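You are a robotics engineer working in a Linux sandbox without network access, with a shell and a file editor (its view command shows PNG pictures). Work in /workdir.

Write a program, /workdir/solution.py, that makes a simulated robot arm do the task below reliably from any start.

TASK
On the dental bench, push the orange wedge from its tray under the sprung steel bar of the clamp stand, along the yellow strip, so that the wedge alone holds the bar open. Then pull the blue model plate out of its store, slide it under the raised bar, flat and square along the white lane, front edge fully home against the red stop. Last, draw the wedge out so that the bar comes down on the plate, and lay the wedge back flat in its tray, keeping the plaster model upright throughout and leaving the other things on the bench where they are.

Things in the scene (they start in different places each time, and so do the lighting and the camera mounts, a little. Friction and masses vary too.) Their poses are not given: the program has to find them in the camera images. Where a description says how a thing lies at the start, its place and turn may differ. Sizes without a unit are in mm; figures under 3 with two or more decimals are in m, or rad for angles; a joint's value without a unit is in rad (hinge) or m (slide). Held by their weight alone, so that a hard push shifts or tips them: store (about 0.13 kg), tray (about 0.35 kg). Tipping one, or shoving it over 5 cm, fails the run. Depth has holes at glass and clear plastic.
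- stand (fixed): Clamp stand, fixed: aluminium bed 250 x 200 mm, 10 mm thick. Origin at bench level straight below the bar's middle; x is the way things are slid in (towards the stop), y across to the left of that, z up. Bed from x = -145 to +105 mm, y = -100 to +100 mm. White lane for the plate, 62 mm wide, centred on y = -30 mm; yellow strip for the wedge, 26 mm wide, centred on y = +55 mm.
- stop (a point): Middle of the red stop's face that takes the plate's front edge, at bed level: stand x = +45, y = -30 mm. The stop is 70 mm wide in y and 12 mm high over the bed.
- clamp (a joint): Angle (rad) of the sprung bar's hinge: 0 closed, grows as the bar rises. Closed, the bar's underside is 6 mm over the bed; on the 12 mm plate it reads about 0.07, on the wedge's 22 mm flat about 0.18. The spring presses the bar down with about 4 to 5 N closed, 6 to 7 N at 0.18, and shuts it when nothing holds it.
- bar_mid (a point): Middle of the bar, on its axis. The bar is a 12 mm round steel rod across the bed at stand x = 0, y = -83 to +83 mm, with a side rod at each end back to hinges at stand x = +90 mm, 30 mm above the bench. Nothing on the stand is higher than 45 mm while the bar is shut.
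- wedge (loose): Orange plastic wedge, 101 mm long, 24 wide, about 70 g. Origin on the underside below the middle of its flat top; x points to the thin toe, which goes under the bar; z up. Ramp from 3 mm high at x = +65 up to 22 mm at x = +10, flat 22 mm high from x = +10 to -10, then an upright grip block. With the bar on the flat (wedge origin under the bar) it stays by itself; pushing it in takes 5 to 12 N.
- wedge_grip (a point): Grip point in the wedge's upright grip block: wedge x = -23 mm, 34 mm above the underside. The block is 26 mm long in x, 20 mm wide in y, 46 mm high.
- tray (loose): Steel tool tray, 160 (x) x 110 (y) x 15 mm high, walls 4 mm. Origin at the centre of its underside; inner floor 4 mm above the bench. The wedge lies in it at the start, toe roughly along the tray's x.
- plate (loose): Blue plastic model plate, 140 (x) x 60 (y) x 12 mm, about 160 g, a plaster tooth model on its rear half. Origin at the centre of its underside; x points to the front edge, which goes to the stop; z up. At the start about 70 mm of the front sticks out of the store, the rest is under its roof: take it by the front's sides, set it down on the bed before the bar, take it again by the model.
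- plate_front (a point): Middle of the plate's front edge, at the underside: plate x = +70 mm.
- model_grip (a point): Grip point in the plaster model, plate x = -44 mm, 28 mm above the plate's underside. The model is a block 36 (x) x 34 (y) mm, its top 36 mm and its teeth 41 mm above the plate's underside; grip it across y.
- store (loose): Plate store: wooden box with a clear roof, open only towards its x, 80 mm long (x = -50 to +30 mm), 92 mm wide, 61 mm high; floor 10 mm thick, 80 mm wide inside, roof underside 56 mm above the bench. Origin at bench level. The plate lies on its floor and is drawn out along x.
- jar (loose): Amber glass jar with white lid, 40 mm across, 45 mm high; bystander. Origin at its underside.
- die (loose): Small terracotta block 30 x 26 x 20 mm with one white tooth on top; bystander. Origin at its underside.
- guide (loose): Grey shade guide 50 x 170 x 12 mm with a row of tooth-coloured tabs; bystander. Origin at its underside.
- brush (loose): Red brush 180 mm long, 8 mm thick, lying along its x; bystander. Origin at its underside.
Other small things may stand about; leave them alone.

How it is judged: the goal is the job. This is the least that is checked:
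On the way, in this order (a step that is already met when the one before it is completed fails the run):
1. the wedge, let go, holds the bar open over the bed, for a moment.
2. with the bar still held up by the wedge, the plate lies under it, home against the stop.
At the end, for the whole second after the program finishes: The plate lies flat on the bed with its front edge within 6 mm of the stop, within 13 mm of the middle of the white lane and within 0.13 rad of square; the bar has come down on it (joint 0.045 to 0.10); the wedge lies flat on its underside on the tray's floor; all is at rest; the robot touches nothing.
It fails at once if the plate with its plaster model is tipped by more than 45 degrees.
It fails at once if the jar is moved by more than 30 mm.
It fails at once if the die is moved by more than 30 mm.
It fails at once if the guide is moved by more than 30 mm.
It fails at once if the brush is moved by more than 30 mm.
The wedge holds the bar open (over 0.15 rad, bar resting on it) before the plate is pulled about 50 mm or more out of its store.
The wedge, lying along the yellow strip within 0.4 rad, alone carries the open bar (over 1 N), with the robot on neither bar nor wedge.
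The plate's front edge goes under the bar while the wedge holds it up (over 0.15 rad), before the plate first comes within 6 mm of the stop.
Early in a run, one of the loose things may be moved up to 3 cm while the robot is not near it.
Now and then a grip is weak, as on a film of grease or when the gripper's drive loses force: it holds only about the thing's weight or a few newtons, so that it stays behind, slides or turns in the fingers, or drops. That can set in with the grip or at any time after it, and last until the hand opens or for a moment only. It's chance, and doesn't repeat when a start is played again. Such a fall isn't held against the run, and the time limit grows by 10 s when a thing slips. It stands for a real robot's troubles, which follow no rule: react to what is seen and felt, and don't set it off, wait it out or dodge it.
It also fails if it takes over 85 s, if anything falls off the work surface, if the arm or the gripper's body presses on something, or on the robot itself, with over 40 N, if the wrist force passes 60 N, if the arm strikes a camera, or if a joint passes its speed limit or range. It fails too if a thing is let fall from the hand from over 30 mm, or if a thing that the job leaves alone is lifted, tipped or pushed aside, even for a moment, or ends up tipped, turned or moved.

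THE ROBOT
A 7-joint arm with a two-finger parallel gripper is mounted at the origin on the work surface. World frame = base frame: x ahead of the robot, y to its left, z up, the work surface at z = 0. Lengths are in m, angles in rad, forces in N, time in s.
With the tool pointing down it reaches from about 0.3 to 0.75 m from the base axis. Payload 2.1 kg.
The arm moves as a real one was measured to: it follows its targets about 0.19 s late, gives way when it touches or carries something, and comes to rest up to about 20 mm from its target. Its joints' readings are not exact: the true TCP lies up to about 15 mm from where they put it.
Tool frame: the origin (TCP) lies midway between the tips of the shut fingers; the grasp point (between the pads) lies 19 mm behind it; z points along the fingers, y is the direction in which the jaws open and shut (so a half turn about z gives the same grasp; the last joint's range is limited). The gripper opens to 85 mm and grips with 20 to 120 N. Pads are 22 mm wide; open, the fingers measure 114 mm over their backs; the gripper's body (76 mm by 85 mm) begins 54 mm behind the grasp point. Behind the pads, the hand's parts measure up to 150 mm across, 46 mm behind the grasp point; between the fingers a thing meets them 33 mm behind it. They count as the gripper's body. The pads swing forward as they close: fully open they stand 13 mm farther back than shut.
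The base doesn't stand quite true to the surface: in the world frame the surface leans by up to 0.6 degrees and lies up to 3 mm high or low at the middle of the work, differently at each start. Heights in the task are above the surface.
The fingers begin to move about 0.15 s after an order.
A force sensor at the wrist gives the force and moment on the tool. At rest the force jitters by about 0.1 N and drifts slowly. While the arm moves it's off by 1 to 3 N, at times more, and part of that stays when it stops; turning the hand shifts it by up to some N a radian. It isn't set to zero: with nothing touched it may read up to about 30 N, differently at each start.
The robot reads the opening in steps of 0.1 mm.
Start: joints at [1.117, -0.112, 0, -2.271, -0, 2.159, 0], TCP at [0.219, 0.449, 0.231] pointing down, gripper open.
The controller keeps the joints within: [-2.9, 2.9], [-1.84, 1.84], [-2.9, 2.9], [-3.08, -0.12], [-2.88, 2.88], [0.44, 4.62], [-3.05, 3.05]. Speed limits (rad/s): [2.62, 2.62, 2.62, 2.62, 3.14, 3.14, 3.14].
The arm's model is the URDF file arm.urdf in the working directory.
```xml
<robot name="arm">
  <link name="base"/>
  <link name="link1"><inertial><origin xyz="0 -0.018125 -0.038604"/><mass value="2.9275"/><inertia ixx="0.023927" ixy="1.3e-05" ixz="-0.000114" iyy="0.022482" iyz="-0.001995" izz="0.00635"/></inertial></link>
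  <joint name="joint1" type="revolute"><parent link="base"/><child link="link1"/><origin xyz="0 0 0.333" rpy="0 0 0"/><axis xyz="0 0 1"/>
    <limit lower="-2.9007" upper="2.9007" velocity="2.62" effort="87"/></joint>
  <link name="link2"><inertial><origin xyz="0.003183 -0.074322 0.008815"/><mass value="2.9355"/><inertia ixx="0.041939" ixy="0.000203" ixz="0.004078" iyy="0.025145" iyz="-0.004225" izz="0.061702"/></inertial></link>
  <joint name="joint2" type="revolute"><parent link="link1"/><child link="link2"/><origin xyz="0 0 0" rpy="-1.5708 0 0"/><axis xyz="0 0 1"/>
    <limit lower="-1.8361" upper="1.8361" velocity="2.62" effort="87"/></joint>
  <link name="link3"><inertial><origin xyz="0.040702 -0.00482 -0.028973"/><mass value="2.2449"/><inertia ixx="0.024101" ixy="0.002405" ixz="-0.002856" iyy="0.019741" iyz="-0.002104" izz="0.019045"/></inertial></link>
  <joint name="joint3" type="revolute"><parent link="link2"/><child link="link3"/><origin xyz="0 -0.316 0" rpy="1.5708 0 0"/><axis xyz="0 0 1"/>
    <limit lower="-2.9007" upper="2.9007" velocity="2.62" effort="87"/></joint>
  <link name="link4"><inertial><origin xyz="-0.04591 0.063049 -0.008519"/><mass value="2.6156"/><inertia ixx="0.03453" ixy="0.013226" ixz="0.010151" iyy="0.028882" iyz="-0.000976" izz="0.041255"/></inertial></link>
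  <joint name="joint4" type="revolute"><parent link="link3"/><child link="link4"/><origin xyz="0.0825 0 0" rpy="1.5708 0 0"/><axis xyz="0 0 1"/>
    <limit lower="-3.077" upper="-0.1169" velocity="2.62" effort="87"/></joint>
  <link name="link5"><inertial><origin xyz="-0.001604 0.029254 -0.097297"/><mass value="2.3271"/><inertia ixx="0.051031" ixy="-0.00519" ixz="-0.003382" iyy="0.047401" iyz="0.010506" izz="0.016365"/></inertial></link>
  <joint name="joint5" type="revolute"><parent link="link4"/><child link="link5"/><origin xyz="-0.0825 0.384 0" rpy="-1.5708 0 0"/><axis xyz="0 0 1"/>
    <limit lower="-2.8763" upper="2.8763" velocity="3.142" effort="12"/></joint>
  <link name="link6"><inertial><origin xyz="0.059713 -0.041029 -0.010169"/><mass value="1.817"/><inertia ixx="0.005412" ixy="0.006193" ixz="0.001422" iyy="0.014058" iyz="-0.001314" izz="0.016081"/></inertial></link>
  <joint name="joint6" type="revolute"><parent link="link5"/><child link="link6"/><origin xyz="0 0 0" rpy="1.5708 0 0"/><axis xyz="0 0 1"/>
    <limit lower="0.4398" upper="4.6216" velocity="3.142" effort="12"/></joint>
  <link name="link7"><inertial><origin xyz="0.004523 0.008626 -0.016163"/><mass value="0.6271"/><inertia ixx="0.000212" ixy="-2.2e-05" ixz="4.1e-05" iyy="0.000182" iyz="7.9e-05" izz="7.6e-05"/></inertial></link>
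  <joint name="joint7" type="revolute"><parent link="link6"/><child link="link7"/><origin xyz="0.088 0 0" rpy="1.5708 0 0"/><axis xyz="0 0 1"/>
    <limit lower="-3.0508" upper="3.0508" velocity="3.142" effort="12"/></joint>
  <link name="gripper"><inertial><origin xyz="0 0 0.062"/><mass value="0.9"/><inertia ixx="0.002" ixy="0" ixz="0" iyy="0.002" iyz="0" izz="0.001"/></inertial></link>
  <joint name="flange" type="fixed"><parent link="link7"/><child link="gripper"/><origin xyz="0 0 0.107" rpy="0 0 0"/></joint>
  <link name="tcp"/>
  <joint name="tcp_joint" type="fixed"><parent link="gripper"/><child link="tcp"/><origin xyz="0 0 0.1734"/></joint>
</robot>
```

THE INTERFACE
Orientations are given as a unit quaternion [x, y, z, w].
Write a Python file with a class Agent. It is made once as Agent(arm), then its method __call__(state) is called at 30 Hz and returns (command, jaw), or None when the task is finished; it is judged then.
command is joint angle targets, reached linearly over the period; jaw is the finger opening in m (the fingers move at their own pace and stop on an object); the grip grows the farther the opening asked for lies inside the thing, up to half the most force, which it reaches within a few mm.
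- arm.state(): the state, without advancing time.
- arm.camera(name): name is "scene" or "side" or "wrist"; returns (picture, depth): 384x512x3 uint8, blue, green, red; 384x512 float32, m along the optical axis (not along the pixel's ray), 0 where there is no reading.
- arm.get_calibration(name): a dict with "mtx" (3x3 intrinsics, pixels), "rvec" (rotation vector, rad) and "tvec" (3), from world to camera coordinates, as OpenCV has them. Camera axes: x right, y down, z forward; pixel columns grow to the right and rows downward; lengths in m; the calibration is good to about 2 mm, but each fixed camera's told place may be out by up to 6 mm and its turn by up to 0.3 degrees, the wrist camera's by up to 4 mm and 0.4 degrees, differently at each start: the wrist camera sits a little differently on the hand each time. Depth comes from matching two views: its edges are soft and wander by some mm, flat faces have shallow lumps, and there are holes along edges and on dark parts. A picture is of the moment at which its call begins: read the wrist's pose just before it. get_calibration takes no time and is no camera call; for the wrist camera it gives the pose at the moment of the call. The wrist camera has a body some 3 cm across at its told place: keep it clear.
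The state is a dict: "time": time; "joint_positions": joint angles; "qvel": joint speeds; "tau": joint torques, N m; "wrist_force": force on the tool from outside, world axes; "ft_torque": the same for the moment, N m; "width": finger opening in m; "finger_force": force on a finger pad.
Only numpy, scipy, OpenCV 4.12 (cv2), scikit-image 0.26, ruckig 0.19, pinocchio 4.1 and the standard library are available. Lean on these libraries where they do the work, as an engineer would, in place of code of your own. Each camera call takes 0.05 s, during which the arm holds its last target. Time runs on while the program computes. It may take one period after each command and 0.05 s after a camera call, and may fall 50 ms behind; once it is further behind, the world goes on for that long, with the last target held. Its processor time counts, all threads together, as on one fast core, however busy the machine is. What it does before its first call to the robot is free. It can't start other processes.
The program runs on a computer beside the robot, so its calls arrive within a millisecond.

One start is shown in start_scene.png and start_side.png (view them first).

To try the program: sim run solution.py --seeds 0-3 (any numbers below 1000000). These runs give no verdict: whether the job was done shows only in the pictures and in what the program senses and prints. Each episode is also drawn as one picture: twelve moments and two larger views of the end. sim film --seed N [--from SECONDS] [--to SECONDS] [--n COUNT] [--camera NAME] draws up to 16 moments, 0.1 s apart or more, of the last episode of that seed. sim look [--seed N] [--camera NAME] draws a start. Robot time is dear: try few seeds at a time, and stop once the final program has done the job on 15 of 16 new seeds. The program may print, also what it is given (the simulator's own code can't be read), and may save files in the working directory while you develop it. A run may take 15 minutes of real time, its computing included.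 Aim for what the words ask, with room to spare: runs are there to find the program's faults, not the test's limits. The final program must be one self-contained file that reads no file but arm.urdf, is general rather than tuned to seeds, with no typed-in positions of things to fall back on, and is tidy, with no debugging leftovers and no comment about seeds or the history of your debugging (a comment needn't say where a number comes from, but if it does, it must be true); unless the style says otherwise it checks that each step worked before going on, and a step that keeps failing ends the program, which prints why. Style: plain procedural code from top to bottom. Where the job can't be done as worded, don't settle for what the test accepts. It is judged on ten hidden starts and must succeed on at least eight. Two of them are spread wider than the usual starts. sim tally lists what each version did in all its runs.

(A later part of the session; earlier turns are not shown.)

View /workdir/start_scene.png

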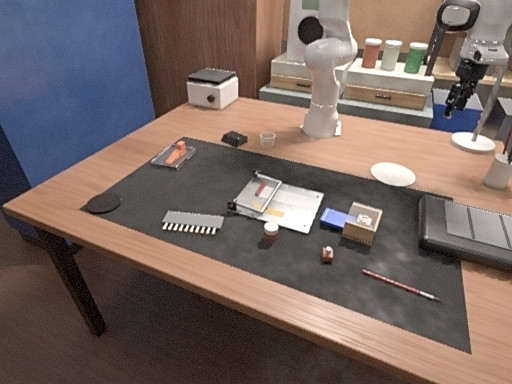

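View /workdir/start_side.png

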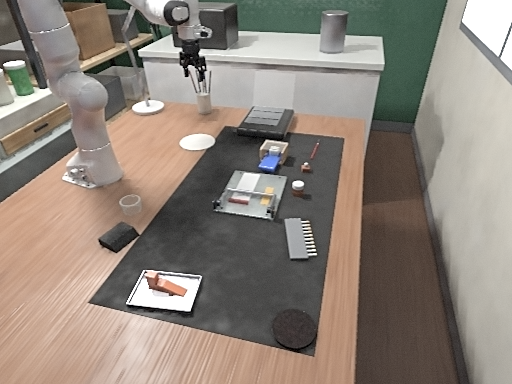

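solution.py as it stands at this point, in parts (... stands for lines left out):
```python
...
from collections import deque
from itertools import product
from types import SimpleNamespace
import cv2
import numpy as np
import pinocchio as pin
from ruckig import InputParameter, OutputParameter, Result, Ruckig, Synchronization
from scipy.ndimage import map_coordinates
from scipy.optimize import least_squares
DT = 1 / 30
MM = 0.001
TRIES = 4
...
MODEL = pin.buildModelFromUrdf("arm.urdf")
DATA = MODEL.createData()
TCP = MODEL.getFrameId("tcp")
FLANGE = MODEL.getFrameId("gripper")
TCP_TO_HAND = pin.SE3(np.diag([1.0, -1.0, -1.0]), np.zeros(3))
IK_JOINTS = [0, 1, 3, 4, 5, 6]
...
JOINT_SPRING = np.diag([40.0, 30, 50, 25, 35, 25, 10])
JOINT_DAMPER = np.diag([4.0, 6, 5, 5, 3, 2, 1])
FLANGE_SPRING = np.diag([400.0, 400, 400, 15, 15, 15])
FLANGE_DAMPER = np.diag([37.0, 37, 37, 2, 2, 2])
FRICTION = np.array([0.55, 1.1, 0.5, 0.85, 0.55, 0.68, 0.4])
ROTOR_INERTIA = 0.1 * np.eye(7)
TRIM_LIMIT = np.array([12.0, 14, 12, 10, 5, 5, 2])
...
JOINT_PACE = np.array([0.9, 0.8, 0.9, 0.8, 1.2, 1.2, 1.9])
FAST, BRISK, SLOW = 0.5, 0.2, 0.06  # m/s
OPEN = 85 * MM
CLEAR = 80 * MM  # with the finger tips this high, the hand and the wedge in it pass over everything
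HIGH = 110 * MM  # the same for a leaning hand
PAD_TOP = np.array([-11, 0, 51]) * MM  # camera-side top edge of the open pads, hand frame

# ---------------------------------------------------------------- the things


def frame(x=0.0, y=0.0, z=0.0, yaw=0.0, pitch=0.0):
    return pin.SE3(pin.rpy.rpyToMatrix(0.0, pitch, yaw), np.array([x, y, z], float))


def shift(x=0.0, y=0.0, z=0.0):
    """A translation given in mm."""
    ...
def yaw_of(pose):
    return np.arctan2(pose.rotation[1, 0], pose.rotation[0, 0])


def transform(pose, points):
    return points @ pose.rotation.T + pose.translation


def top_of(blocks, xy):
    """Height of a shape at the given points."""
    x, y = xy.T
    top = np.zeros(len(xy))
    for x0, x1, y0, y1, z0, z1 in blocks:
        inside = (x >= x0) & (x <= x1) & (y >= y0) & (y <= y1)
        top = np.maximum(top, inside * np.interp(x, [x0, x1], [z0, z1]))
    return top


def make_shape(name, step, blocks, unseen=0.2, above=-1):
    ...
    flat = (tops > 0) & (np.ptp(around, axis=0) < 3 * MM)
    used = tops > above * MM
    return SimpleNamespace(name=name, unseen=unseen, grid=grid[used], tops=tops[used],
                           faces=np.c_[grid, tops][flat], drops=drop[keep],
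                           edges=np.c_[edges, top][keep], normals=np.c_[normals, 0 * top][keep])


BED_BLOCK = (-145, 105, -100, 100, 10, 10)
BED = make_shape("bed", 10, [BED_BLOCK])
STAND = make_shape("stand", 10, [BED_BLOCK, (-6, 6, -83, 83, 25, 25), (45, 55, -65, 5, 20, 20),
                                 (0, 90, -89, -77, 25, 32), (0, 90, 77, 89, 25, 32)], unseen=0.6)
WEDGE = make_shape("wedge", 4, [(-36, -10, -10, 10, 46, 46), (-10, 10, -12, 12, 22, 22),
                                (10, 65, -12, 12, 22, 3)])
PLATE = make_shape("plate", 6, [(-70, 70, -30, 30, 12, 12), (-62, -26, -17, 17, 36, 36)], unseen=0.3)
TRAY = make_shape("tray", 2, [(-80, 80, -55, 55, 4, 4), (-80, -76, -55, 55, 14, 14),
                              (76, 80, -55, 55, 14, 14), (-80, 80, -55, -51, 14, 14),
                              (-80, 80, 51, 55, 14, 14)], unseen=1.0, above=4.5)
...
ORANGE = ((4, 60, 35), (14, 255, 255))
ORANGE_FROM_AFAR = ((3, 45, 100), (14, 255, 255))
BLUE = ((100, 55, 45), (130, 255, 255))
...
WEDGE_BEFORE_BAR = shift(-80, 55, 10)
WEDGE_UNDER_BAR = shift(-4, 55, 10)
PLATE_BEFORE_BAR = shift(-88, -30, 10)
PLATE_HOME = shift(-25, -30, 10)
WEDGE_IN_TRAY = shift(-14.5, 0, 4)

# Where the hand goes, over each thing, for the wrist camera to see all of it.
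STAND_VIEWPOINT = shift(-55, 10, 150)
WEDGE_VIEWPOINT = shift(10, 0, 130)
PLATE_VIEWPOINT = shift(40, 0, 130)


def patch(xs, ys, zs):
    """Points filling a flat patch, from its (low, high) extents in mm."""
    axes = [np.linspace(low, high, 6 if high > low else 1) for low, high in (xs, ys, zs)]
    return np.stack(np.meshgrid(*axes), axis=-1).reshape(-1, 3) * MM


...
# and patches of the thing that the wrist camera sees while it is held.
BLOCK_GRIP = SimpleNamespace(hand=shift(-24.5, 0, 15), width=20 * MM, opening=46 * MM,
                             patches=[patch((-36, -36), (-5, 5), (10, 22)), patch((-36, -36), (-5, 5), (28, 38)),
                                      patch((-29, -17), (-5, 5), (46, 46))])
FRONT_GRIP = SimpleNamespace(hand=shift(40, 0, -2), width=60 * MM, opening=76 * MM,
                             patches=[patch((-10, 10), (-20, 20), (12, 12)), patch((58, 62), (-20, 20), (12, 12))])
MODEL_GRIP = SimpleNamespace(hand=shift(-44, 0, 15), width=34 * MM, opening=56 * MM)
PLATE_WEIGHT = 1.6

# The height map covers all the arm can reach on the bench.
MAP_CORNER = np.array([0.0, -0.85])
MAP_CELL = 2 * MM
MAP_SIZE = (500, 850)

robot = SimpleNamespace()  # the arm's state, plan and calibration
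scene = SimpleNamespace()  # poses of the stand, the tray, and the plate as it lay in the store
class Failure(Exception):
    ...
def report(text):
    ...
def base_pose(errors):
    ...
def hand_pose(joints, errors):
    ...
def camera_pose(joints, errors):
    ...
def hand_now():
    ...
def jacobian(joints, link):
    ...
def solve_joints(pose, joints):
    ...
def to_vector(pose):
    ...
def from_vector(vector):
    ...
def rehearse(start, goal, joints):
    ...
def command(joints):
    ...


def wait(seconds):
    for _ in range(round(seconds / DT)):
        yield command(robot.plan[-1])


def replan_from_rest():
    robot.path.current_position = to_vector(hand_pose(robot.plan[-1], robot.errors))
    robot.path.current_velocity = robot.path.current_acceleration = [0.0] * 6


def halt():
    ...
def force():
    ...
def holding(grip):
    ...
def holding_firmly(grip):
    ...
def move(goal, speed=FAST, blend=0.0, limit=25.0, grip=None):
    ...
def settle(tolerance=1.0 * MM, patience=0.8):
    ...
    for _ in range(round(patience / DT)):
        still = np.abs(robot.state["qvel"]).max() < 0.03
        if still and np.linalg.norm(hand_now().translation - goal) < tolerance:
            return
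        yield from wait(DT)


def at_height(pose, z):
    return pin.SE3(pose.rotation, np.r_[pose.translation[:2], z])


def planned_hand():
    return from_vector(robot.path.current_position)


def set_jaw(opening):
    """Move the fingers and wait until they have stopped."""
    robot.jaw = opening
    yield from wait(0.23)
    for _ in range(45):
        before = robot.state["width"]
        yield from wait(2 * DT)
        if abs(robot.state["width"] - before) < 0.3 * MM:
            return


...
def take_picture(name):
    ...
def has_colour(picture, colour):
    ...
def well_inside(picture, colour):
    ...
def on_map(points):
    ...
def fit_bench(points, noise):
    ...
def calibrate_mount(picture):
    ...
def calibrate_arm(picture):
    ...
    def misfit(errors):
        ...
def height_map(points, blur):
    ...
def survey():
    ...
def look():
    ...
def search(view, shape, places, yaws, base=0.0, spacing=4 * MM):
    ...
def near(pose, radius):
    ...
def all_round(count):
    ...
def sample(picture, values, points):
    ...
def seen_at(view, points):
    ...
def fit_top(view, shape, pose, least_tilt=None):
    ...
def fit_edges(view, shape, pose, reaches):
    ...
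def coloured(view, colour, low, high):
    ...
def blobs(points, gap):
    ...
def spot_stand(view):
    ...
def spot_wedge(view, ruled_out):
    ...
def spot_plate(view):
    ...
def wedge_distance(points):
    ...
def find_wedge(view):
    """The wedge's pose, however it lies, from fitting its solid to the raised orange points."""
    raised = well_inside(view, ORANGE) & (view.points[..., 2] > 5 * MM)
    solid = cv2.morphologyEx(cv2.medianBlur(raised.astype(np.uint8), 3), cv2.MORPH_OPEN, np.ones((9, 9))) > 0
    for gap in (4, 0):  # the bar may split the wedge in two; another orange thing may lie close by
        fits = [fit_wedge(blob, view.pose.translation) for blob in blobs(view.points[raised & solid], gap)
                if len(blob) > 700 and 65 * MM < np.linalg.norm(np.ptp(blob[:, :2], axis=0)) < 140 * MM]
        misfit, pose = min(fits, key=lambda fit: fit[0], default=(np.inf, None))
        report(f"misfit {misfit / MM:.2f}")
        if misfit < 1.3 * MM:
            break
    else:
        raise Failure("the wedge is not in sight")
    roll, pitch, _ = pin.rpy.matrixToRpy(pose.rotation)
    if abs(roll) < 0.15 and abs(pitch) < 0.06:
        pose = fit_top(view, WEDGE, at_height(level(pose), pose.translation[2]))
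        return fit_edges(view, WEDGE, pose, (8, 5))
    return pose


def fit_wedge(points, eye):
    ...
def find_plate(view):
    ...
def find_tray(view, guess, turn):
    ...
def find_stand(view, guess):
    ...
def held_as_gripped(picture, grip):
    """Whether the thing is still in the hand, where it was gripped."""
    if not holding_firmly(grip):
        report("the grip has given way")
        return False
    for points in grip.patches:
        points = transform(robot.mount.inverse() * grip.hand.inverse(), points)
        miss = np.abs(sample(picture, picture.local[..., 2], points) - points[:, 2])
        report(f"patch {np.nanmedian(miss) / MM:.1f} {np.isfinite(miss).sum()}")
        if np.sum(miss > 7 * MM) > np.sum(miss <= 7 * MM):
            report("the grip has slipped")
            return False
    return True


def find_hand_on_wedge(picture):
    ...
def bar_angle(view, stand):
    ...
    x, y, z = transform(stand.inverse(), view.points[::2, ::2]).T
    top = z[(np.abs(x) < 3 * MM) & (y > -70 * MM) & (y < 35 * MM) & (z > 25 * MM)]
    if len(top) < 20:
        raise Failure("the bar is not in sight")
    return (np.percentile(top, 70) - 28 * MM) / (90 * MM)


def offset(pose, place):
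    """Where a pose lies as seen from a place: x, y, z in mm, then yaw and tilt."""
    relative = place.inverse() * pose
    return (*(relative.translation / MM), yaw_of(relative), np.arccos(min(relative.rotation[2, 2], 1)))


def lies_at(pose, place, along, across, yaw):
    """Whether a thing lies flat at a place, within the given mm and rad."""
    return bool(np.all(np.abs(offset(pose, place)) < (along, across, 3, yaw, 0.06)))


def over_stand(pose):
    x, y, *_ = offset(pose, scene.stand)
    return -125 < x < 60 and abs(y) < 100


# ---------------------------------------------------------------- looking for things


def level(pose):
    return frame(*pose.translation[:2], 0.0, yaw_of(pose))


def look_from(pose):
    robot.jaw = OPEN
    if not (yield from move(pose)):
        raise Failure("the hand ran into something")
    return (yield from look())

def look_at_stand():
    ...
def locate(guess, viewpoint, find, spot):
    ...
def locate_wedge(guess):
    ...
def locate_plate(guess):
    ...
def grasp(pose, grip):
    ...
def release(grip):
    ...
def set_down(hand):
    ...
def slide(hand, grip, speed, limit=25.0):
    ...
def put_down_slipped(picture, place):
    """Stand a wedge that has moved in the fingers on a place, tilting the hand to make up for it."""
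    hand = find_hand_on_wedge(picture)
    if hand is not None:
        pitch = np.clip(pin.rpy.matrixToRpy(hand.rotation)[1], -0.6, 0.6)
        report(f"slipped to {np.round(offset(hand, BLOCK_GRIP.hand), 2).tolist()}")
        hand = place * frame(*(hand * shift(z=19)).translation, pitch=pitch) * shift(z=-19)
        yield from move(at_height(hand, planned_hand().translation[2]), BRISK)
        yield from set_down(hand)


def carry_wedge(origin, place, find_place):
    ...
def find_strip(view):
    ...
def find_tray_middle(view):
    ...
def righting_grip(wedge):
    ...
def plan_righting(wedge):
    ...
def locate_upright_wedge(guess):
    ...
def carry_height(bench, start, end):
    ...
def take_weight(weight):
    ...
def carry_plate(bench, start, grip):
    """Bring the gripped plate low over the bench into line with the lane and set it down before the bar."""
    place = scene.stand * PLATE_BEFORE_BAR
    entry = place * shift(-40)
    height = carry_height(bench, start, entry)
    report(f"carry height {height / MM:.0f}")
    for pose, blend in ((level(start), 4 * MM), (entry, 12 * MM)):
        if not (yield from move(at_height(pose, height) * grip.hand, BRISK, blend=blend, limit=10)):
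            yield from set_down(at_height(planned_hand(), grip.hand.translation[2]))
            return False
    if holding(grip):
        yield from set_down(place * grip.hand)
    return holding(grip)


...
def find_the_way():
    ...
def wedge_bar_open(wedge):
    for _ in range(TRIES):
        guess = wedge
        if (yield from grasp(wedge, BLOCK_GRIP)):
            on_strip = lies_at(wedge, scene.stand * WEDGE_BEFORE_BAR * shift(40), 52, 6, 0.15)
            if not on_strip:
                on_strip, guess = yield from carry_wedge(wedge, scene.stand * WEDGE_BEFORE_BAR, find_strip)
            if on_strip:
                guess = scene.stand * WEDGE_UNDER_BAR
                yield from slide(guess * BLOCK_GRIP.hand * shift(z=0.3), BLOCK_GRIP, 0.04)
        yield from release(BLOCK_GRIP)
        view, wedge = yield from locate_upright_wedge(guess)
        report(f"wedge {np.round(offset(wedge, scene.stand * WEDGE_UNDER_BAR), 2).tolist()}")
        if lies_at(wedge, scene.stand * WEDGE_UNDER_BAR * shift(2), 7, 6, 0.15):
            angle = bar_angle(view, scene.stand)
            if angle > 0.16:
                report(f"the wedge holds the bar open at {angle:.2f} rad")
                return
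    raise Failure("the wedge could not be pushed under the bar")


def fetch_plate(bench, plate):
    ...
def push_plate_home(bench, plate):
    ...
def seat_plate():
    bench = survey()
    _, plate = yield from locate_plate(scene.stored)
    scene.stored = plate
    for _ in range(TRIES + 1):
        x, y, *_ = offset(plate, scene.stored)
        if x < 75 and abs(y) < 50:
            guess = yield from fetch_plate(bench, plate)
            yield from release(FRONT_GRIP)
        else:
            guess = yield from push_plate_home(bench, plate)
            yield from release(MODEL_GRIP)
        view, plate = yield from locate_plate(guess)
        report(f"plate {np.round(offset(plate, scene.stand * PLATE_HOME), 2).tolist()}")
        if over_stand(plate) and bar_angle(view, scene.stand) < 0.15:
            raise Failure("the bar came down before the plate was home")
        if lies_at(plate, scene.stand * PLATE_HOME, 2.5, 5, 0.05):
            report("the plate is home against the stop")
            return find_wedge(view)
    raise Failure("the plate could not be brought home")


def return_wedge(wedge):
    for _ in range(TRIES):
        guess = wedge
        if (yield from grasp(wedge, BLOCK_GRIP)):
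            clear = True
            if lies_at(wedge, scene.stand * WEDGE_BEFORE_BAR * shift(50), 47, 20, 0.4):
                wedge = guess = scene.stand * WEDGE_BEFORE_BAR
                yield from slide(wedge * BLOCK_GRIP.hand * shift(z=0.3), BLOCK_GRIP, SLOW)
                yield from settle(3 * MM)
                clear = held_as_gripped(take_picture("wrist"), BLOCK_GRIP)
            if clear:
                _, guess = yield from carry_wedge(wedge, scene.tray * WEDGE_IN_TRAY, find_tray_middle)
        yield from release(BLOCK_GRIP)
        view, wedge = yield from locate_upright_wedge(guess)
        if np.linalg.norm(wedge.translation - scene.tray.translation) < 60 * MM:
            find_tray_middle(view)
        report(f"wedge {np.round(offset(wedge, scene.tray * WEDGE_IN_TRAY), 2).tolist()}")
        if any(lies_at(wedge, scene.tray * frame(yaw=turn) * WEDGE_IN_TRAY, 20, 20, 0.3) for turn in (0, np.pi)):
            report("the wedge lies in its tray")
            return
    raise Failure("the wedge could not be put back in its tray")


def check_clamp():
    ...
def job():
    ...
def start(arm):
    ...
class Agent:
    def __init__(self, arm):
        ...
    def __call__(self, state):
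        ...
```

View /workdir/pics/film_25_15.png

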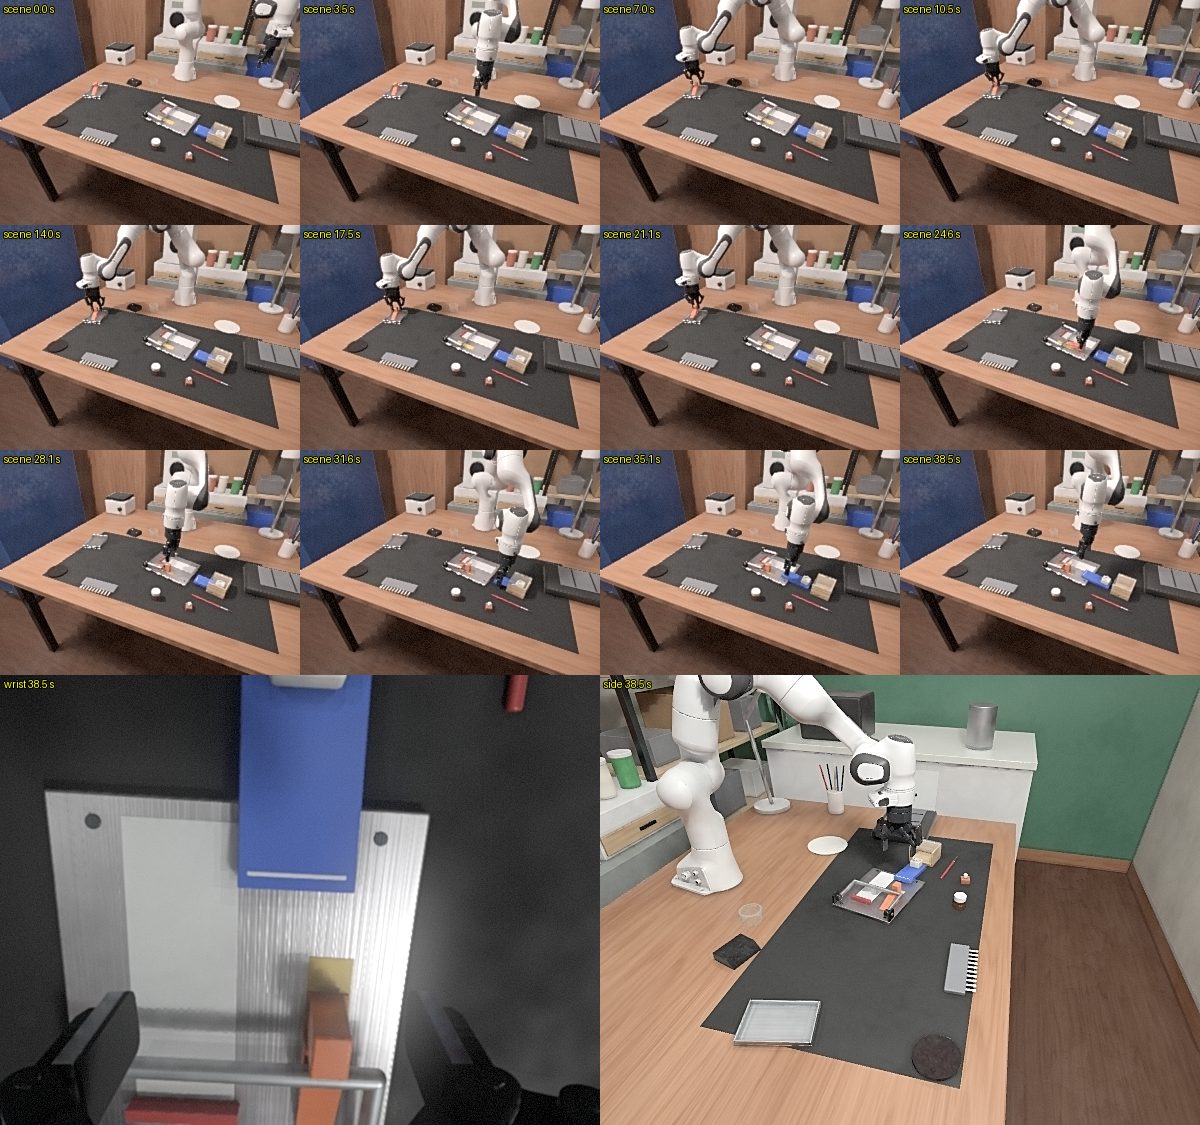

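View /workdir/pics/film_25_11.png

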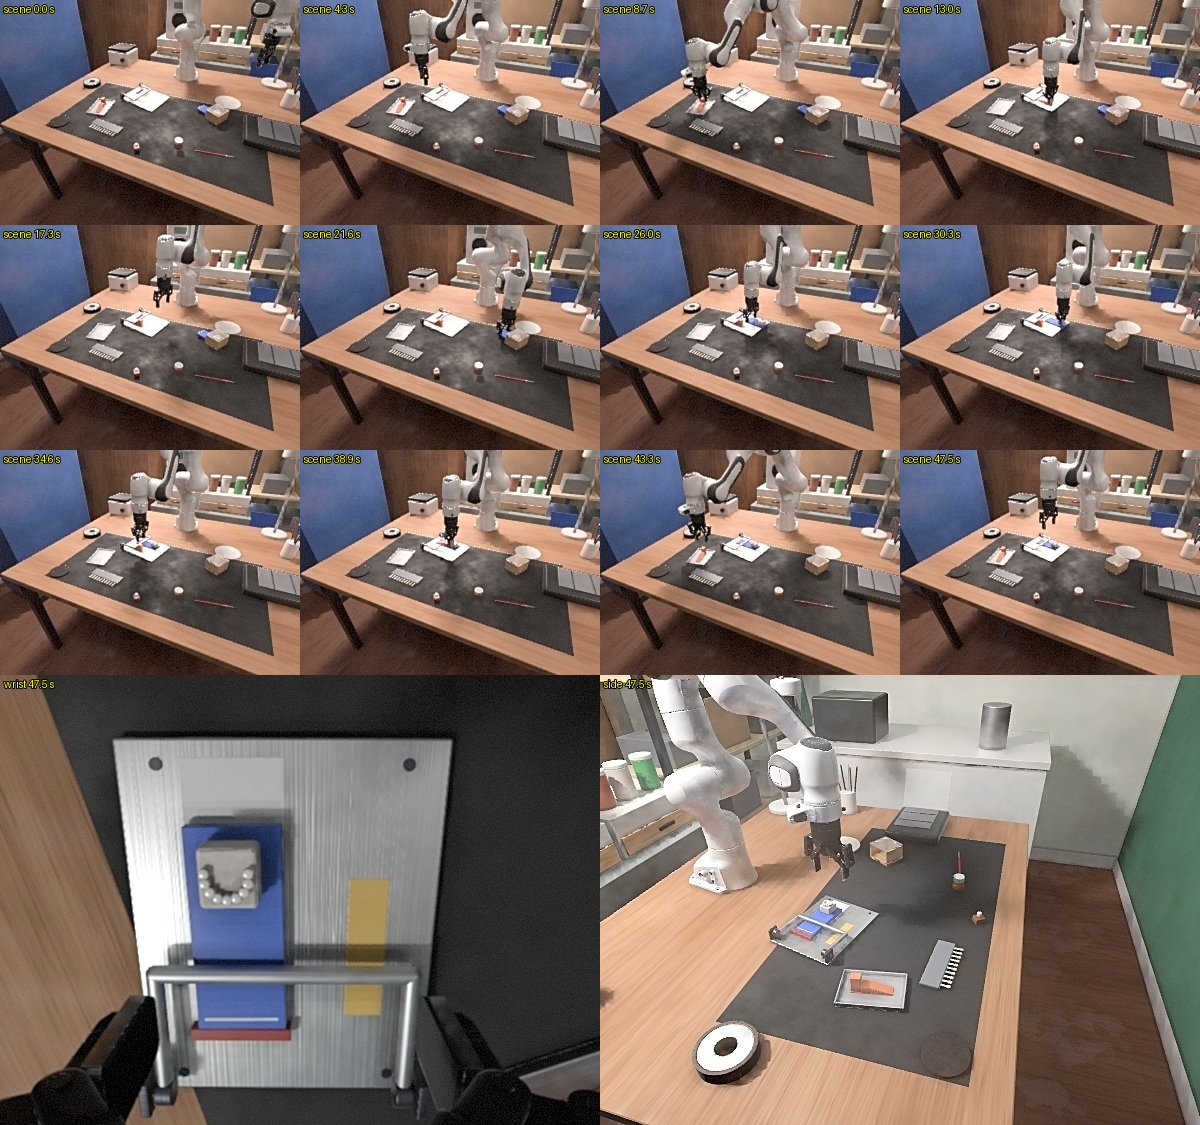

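```bash
cd /workdir && cat > dev/diff.py <<'E'
import cv2,numpy as np,sys
I=[]
for f in sys.argv[1:]:
    im=cv2.imread(f);a=im[:225,:300];b=im[450:675,900:1200]
    g=lambda x:cv2.cvtColor(x,cv2.COLOR_BGR2GRAY)
    d=np.dstack([g(a),g(a),g(b)])[60:200]   # red = end, cyan = start
    d=cv2.resize(d,None,fx=2,fy=2,interpolation=cv2.INTER_CUBIC);cv2.putText(d,f[10:-4],(5,270),0,.7,(0,255,255),2);I.append(d)
while len(I)%3:I.append(I[0]*0)
cv2.imwrite('m.png',np.vstack([np.hstack(I[k:k+3]) for k in range(0,len(I),3)]))
E
python3 dev/diff.py pics/film_17_*.png pics/film_25_*.png
```

View /workdir/m.png

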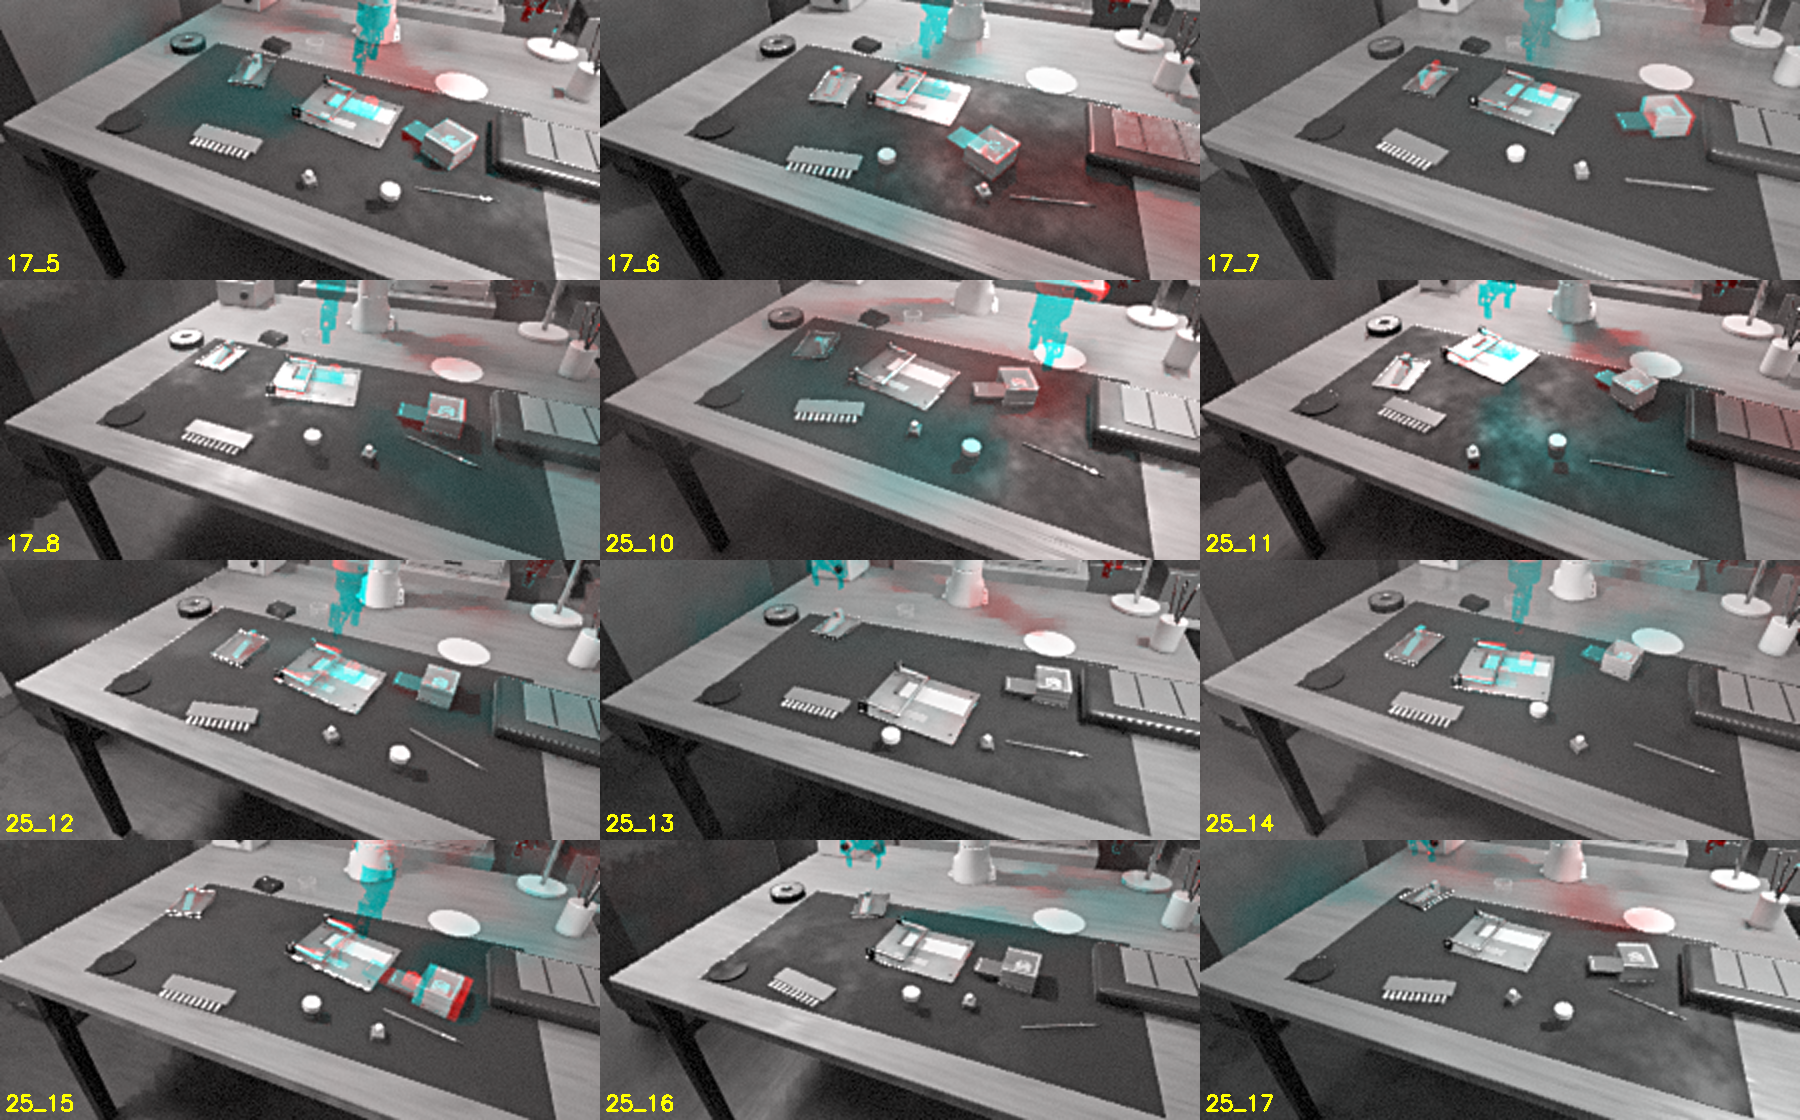

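```bash
cd /workdir && cp solution.py dev/v2.py && python3 - <<'E'
exec(open('dev/ed.py').read())
# debugging prints
rep('''        report(f"misfit {misfit / MM:.2f}")\n''','')
rep('''        report(f"patch {np.nanmedian(miss) / MM:.1f} {np.isfinite(miss).sum()}")\n''','')
rep('''        report(f"slipped to {np.round(offset(hand, BLOCK_GRIP.hand), 2).tolist()}")\n''','')
rep('''    report(f"carry height {height / MM:.0f}")\n''','')
rep('''        report(f"wedge {np.round(offset(wedge, scene.stand * WEDGE_UNDER_BAR), 2).tolist()}")\n''','')
rep('''        report(f"plate {np.round(offset(plate, scene.stand * PLATE_HOME), 2).tolist()}")\n''','')
rep('''        report(f"wedge {np.round(offset(wedge, scene.tray * WEDGE_IN_TRAY), 2).tolist()}")\n''','')
rep('''                return
    raise Failure("the wedge could not be pushed''','''                return
        report("the wedge does not hold the bar open yet")
    raise Failure("the wedge could not be pushed''')
rep('''            return find_wedge(view)
''','''            return find_wedge(view)
        report(f"the plate lies {np.hypot(*offset(plate, scene.stand * PLATE_HOME)[:2]):.0f} mm from home")
''')
rep('''            return
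    raise Failure("the wedge could not be put back''','''            return
        report("the wedge is not in its tray yet")
    raise Failure("the wedge could not be put back''')
# pose helpers together
rep('''def level(pose):
    return frame(*pose.translation[:2], 0.0, yaw_of(pose))


''','')
rep('''def at_height(pose, z):
    return pin.SE3(pose.rotation, np.r_[pose.translation[:2], z])


''','')
i=s.index('def offset(pose, place)');j=s.index('def over_stand');off=s[i:j];s=s[:i]+s[j:]
i=s.index('def frame(');j=s.index('def top_of');geo=s[i:j];s=s[:i]+s[j:]
geo+='''def at_height(pose, z):
    return pin.SE3(pose.rotation, np.r_[pose.translation[:2], z])


def level(pose):
    """The pose laid flat on the bench."""
    return frame(*pose.translation[:2], 0.0, yaw_of(pose))


'''+off
rep('''# ---------------------------------------------------------------- the things
''','''# ---------------------------------------------------------------- poses


'''+geo+'''# ---------------------------------------------------------------- the things
''')
i=s.index('def patch(');j=s.index('# Grips:');p=s[i:j];s=s[:i].rstrip('\n')+'\n\n'+s[j:]
rep('BED_BLOCK = (',p+'BED_BLOCK = (')
i=s.index('def planned_hand');j=s.index('def set_jaw');p=s[i:j];s=s[:i]+s[j:]
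rep('def replan_from_rest',p+'def replan_from_rest')
rep('PLATE_WEIGHT = 1.6','PLATE_WEIGHT = 1.6  # N')
save()
E
awk 'length>110{print FILENAME": "FNR": "length}' solution.py; python3 - <<'E'
import ast,re
src=open('/workdir/solution.py').read();t=ast.parse(src)
names=[n.name for n in t.body if isinstance(n,(ast.FunctionDef,ast.ClassDef))]+[x.id for n in t.body if isinstance(n,ast.Assign) for tt in n.targets for x in ast.walk(tt) if isinstance(x,ast.Name)]+[a.asname or a.name for n in t.body if isinstance(n,(ast.Import,ast.ImportFrom)) for a in n.names]
print([n for n in names if len(re.findall(r'\b'+n+r'\b',src))<2])
E
sed -n 1,175p solution.py
```

```text
solution.py: 168: 113
solution.py: 171: 115
solution.py: 253: 115
solution.py: 334: 114
solution.py: 562: 111
solution.py: 733: 116
solution.py: 1098: 113
solution.py: 1109: 113
['Agent']
"""Wedge the clamp bar open, slide the model plate under it, and put the wedge back.

Poses are pinocchio SE3s in the bench frame (the world frame levelled on the bench).
The hand frame is the TCP frame turned so that z is up; the wrist camera is on its -x side.
Whatever moves the robot is a generator that yields one command per period.
"""
from collections import deque
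from itertools import product
from types import SimpleNamespace

import cv2
import numpy as np
import pinocchio as pin
from ruckig import InputParameter, OutputParameter, Result, Ruckig, Synchronization
from scipy.ndimage import map_coordinates
from scipy.optimize import least_squares

DT = 1 / 30
MM = 0.001
TRIES = 4

# ---------------------------------------------------------------- the arm

MODEL = pin.buildModelFromUrdf("arm.urdf")
DATA = MODEL.createData()
TCP = MODEL.getFrameId("tcp")
FLANGE = MODEL.getFrameId("gripper")
TCP_TO_HAND = pin.SE3(np.diag([1.0, -1.0, -1.0]), np.zeros(3))
IK_JOINTS = [0, 1, 3, 4, 5, 6]

# The arm acts as springs and dampers at the joints and at the flange, with dry friction.
JOINT_SPRING = np.diag([40.0, 30, 50, 25, 35, 25, 10])
JOINT_DAMPER = np.diag([4.0, 6, 5, 5, 3, 2, 1])
FLANGE_SPRING = np.diag([400.0, 400, 400, 15, 15, 15])
FLANGE_DAMPER = np.diag([37.0, 37, 37, 2, 2, 2])
FRICTION = np.array([0.55, 1.1, 0.5, 0.85, 0.55, 0.68, 0.4])
ROTOR_INERTIA = 0.1 * np.eye(7)
TRIM_LIMIT = np.array([12.0, 14, 12, 10, 5, 5, 2])

# The controller limits how fast targets may change; the arm keeps up at these joint speeds.
JOINT_PACE = np.array([0.9, 0.8, 0.9, 0.8, 1.2, 1.2, 1.9])
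FAST, BRISK, SLOW = 0.5, 0.2, 0.06  # m/s
OPEN = 85 * MM
CLEAR = 80 * MM  # with the finger tips this high, the hand and the wedge in it pass over everything
HIGH = 110 * MM  # the same for a leaning hand
PAD_TOP = np.array([-11, 0, 51]) * MM  # camera-side top edge of the open pads, hand frame

# ---------------------------------------------------------------- poses


def frame(x=0.0, y=0.0, z=0.0, yaw=0.0, pitch=0.0):
    return pin.SE3(pin.rpy.rpyToMatrix(0.0, pitch, yaw), np.array([x, y, z], float))


def shift(x=0.0, y=0.0, z=0.0):
    """A translation given in mm."""
    return frame(x * MM, y * MM, z * MM)


def yaw_of(pose):
    return np.arctan2(pose.rotation[1, 0], pose.rotation[0, 0])


def transform(pose, points):
    return points @ pose.rotation.T + pose.translation


def at_height(pose, z):
    return pin.SE3(pose.rotation, np.r_[pose.translation[:2], z])


def level(pose):
    """The pose laid flat on the bench."""
    return frame(*pose.translation[:2], 0.0, yaw_of(pose))


def offset(pose, place):
    """Where a pose lies as seen from a place: x, y, z in mm, then yaw and tilt."""
    relative = place.inverse() * pose
    return (*(relative.translation / MM), yaw_of(relative), np.arccos(min(relative.rotation[2, 2], 1)))


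def lies_at(pose, place, along, across, yaw):
    """Whether a thing lies flat at a place, within the given mm and rad."""
    return bool(np.all(np.abs(offset(pose, place)) < (along, across, 3, yaw, 0.06)))


# ---------------------------------------------------------------- the things


def top_of(blocks, xy):
    """Height of a shape at the given points."""
    x, y = xy.T
    top = np.zeros(len(xy))
    for x0, x1, y0, y1, z0, z1 in blocks:
        inside = (x >= x0) & (x <= x1) & (y >= y0) & (y <= y1)
        top = np.maximum(top, inside * np.interp(x, [x0, x1], [z0, z1]))
    return top


def make_shape(name, step, blocks, unseen=0.2, above=-1):
    """Sample the top and the edges of a shape made of blocks (x0, x1, y0, y1, top at x0, top at x1; mm).

    `unseen` is the misfit, 0 to 1, that a search counts for a part of it that is hidden;
    a search uses only the parts higher than `above` mm (by default the surroundings too).
    """
    blocks, step = np.array(blocks) * MM, step * MM
    low, high = blocks[:, [0, 2]].min(0), blocks[:, [1, 3]].max(0)
    axes = [np.arange(a - 1.5 * step, b + 2 * step, step) for a, b in zip(low, high)]
    grid = np.dstack(np.meshgrid(*axes)).reshape(-1, 2)
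    edges, normals = [], []
    for x0, x1, y0, y1, _, _ in blocks:
        xs, ys = (np.arange(a + 3 * MM, b - 2 * MM, 2 * MM) for a, b in ((x0, x1), (y0, y1)))
        for x, y, normal in ((x0, ys, (-1, 0)), (x1, ys, (1, 0)), (xs, y0, (0, -1)), (xs, y1, (0, 1))):
            side = np.column_stack(np.broadcast_arrays(x, y))
            edges.extend(side)
            normals.extend([normal] * len(side))
    edges, normals = np.array(edges), np.array(normals, float)
    top = top_of(blocks, edges - MM * normals)
    drop = top - top_of(blocks, edges + MM * normals)
    keep = drop > 7 * MM
    tops = top_of(blocks, grid)
    around = [top_of(blocks, grid + side) for side in 3 * MM * np.r_[np.eye(2), -np.eye(2)]]
    flat = (tops > 0) & (np.ptp(around, axis=0) < 3 * MM)
    used = tops > above * MM
    return SimpleNamespace(name=name, unseen=unseen, grid=grid[used], tops=tops[used],
                           faces=np.c_[grid, tops][flat], drops=drop[keep],
                           edges=np.c_[edges, top][keep], normals=np.c_[normals, 0 * top][keep])


def patch(xs, ys, zs):
    """Points filling a flat patch, from its (low, high) extents in mm."""
    axes = [np.linspace(low, high, 6 if high > low else 1) for low, high in (xs, ys, zs)]
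    return np.stack(np.meshgrid(*axes), axis=-1).reshape(-1, 3) * MM


BED_BLOCK = (-145, 105, -100, 100, 10, 10)
BED = make_shape("bed", 10, [BED_BLOCK])
STAND = make_shape("stand", 10, [BED_BLOCK, (-6, 6, -83, 83, 25, 25), (45, 55, -65, 5, 20, 20),
                                 (0, 90, -89, -77, 25, 32), (0, 90, 77, 89, 25, 32)], unseen=0.6)
WEDGE = make_shape("wedge", 4, [(-36, -10, -10, 10, 46, 46), (-10, 10, -12, 12, 22, 22),
                                (10, 65, -12, 12, 22, 3)])
PLATE = make_shape("plate", 6, [(-70, 70, -30, 30, 12, 12), (-62, -26, -17, 17, 36, 36)], unseen=0.3)
TRAY = make_shape("tray", 2, [(-80, 80, -55, 55, 4, 4), (-80, -76, -55, 55, 14, 14),
                              (76, 80, -55, 55, 14, 14), (-80, 80, -55, -51, 14, 14),
                              (-80, 80, 51, 55, 14, 14)], unseen=1.0, above=4.5)

# Colours as HSV ranges. From afar glare pales the wedge, and the dark rims of things pass for it.
ORANGE = ((4, 60, 35), (14, 255, 255))
ORANGE_FROM_AFAR = ((3, 45, 100), (14, 255, 255))
BLUE = ((100, 55, 45), (130, 255, 255))

# Places on the stand and in the tray.
WEDGE_BEFORE_BAR = shift(-80, 55, 10)
WEDGE_UNDER_BAR = shift(-4, 55, 10)
PLATE_BEFORE_BAR = shift(-88, -30, 10)
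PLATE_HOME = shift(-25, -30, 10)
WEDGE_IN_TRAY = shift(-14.5, 0, 4)

# Where the hand goes, over each thing, for the wrist camera to see all of it.
STAND_VIEWPOINT = shift(-55, 10, 150)
WEDGE_VIEWPOINT = shift(10, 0, 130)
PLATE_VIEWPOINT = shift(40, 0, 130)

# Grips: the hand's pose on the thing, the thing's width there, the opening to come in with,
# and patches of the thing that the wrist camera sees while it is held.
BLOCK_GRIP = SimpleNamespace(hand=shift(-24.5, 0, 15), width=20 * MM, opening=46 * MM,
                             patches=[patch((-36, -36), (-5, 5), (10, 22)), patch((-36, -36), (-5, 5), (28, 38)),
                                      patch((-29, -17), (-5, 5), (46, 46))])
FRONT_GRIP = SimpleNamespace(hand=shift(40, 0, -2), width=60 * MM, opening=76 * MM,
                             patches=[patch((-10, 10), (-20, 20), (12, 12)), patch((58, 62), (-20, 20), (12, 12))])
MODEL_GRIP = SimpleNamespace(hand=shift(-44, 0, 15), width=34 * MM, opening=56 * MM)
PLATE_WEIGHT = 1.6  # N

# The height map covers all the arm can reach on the bench.
```

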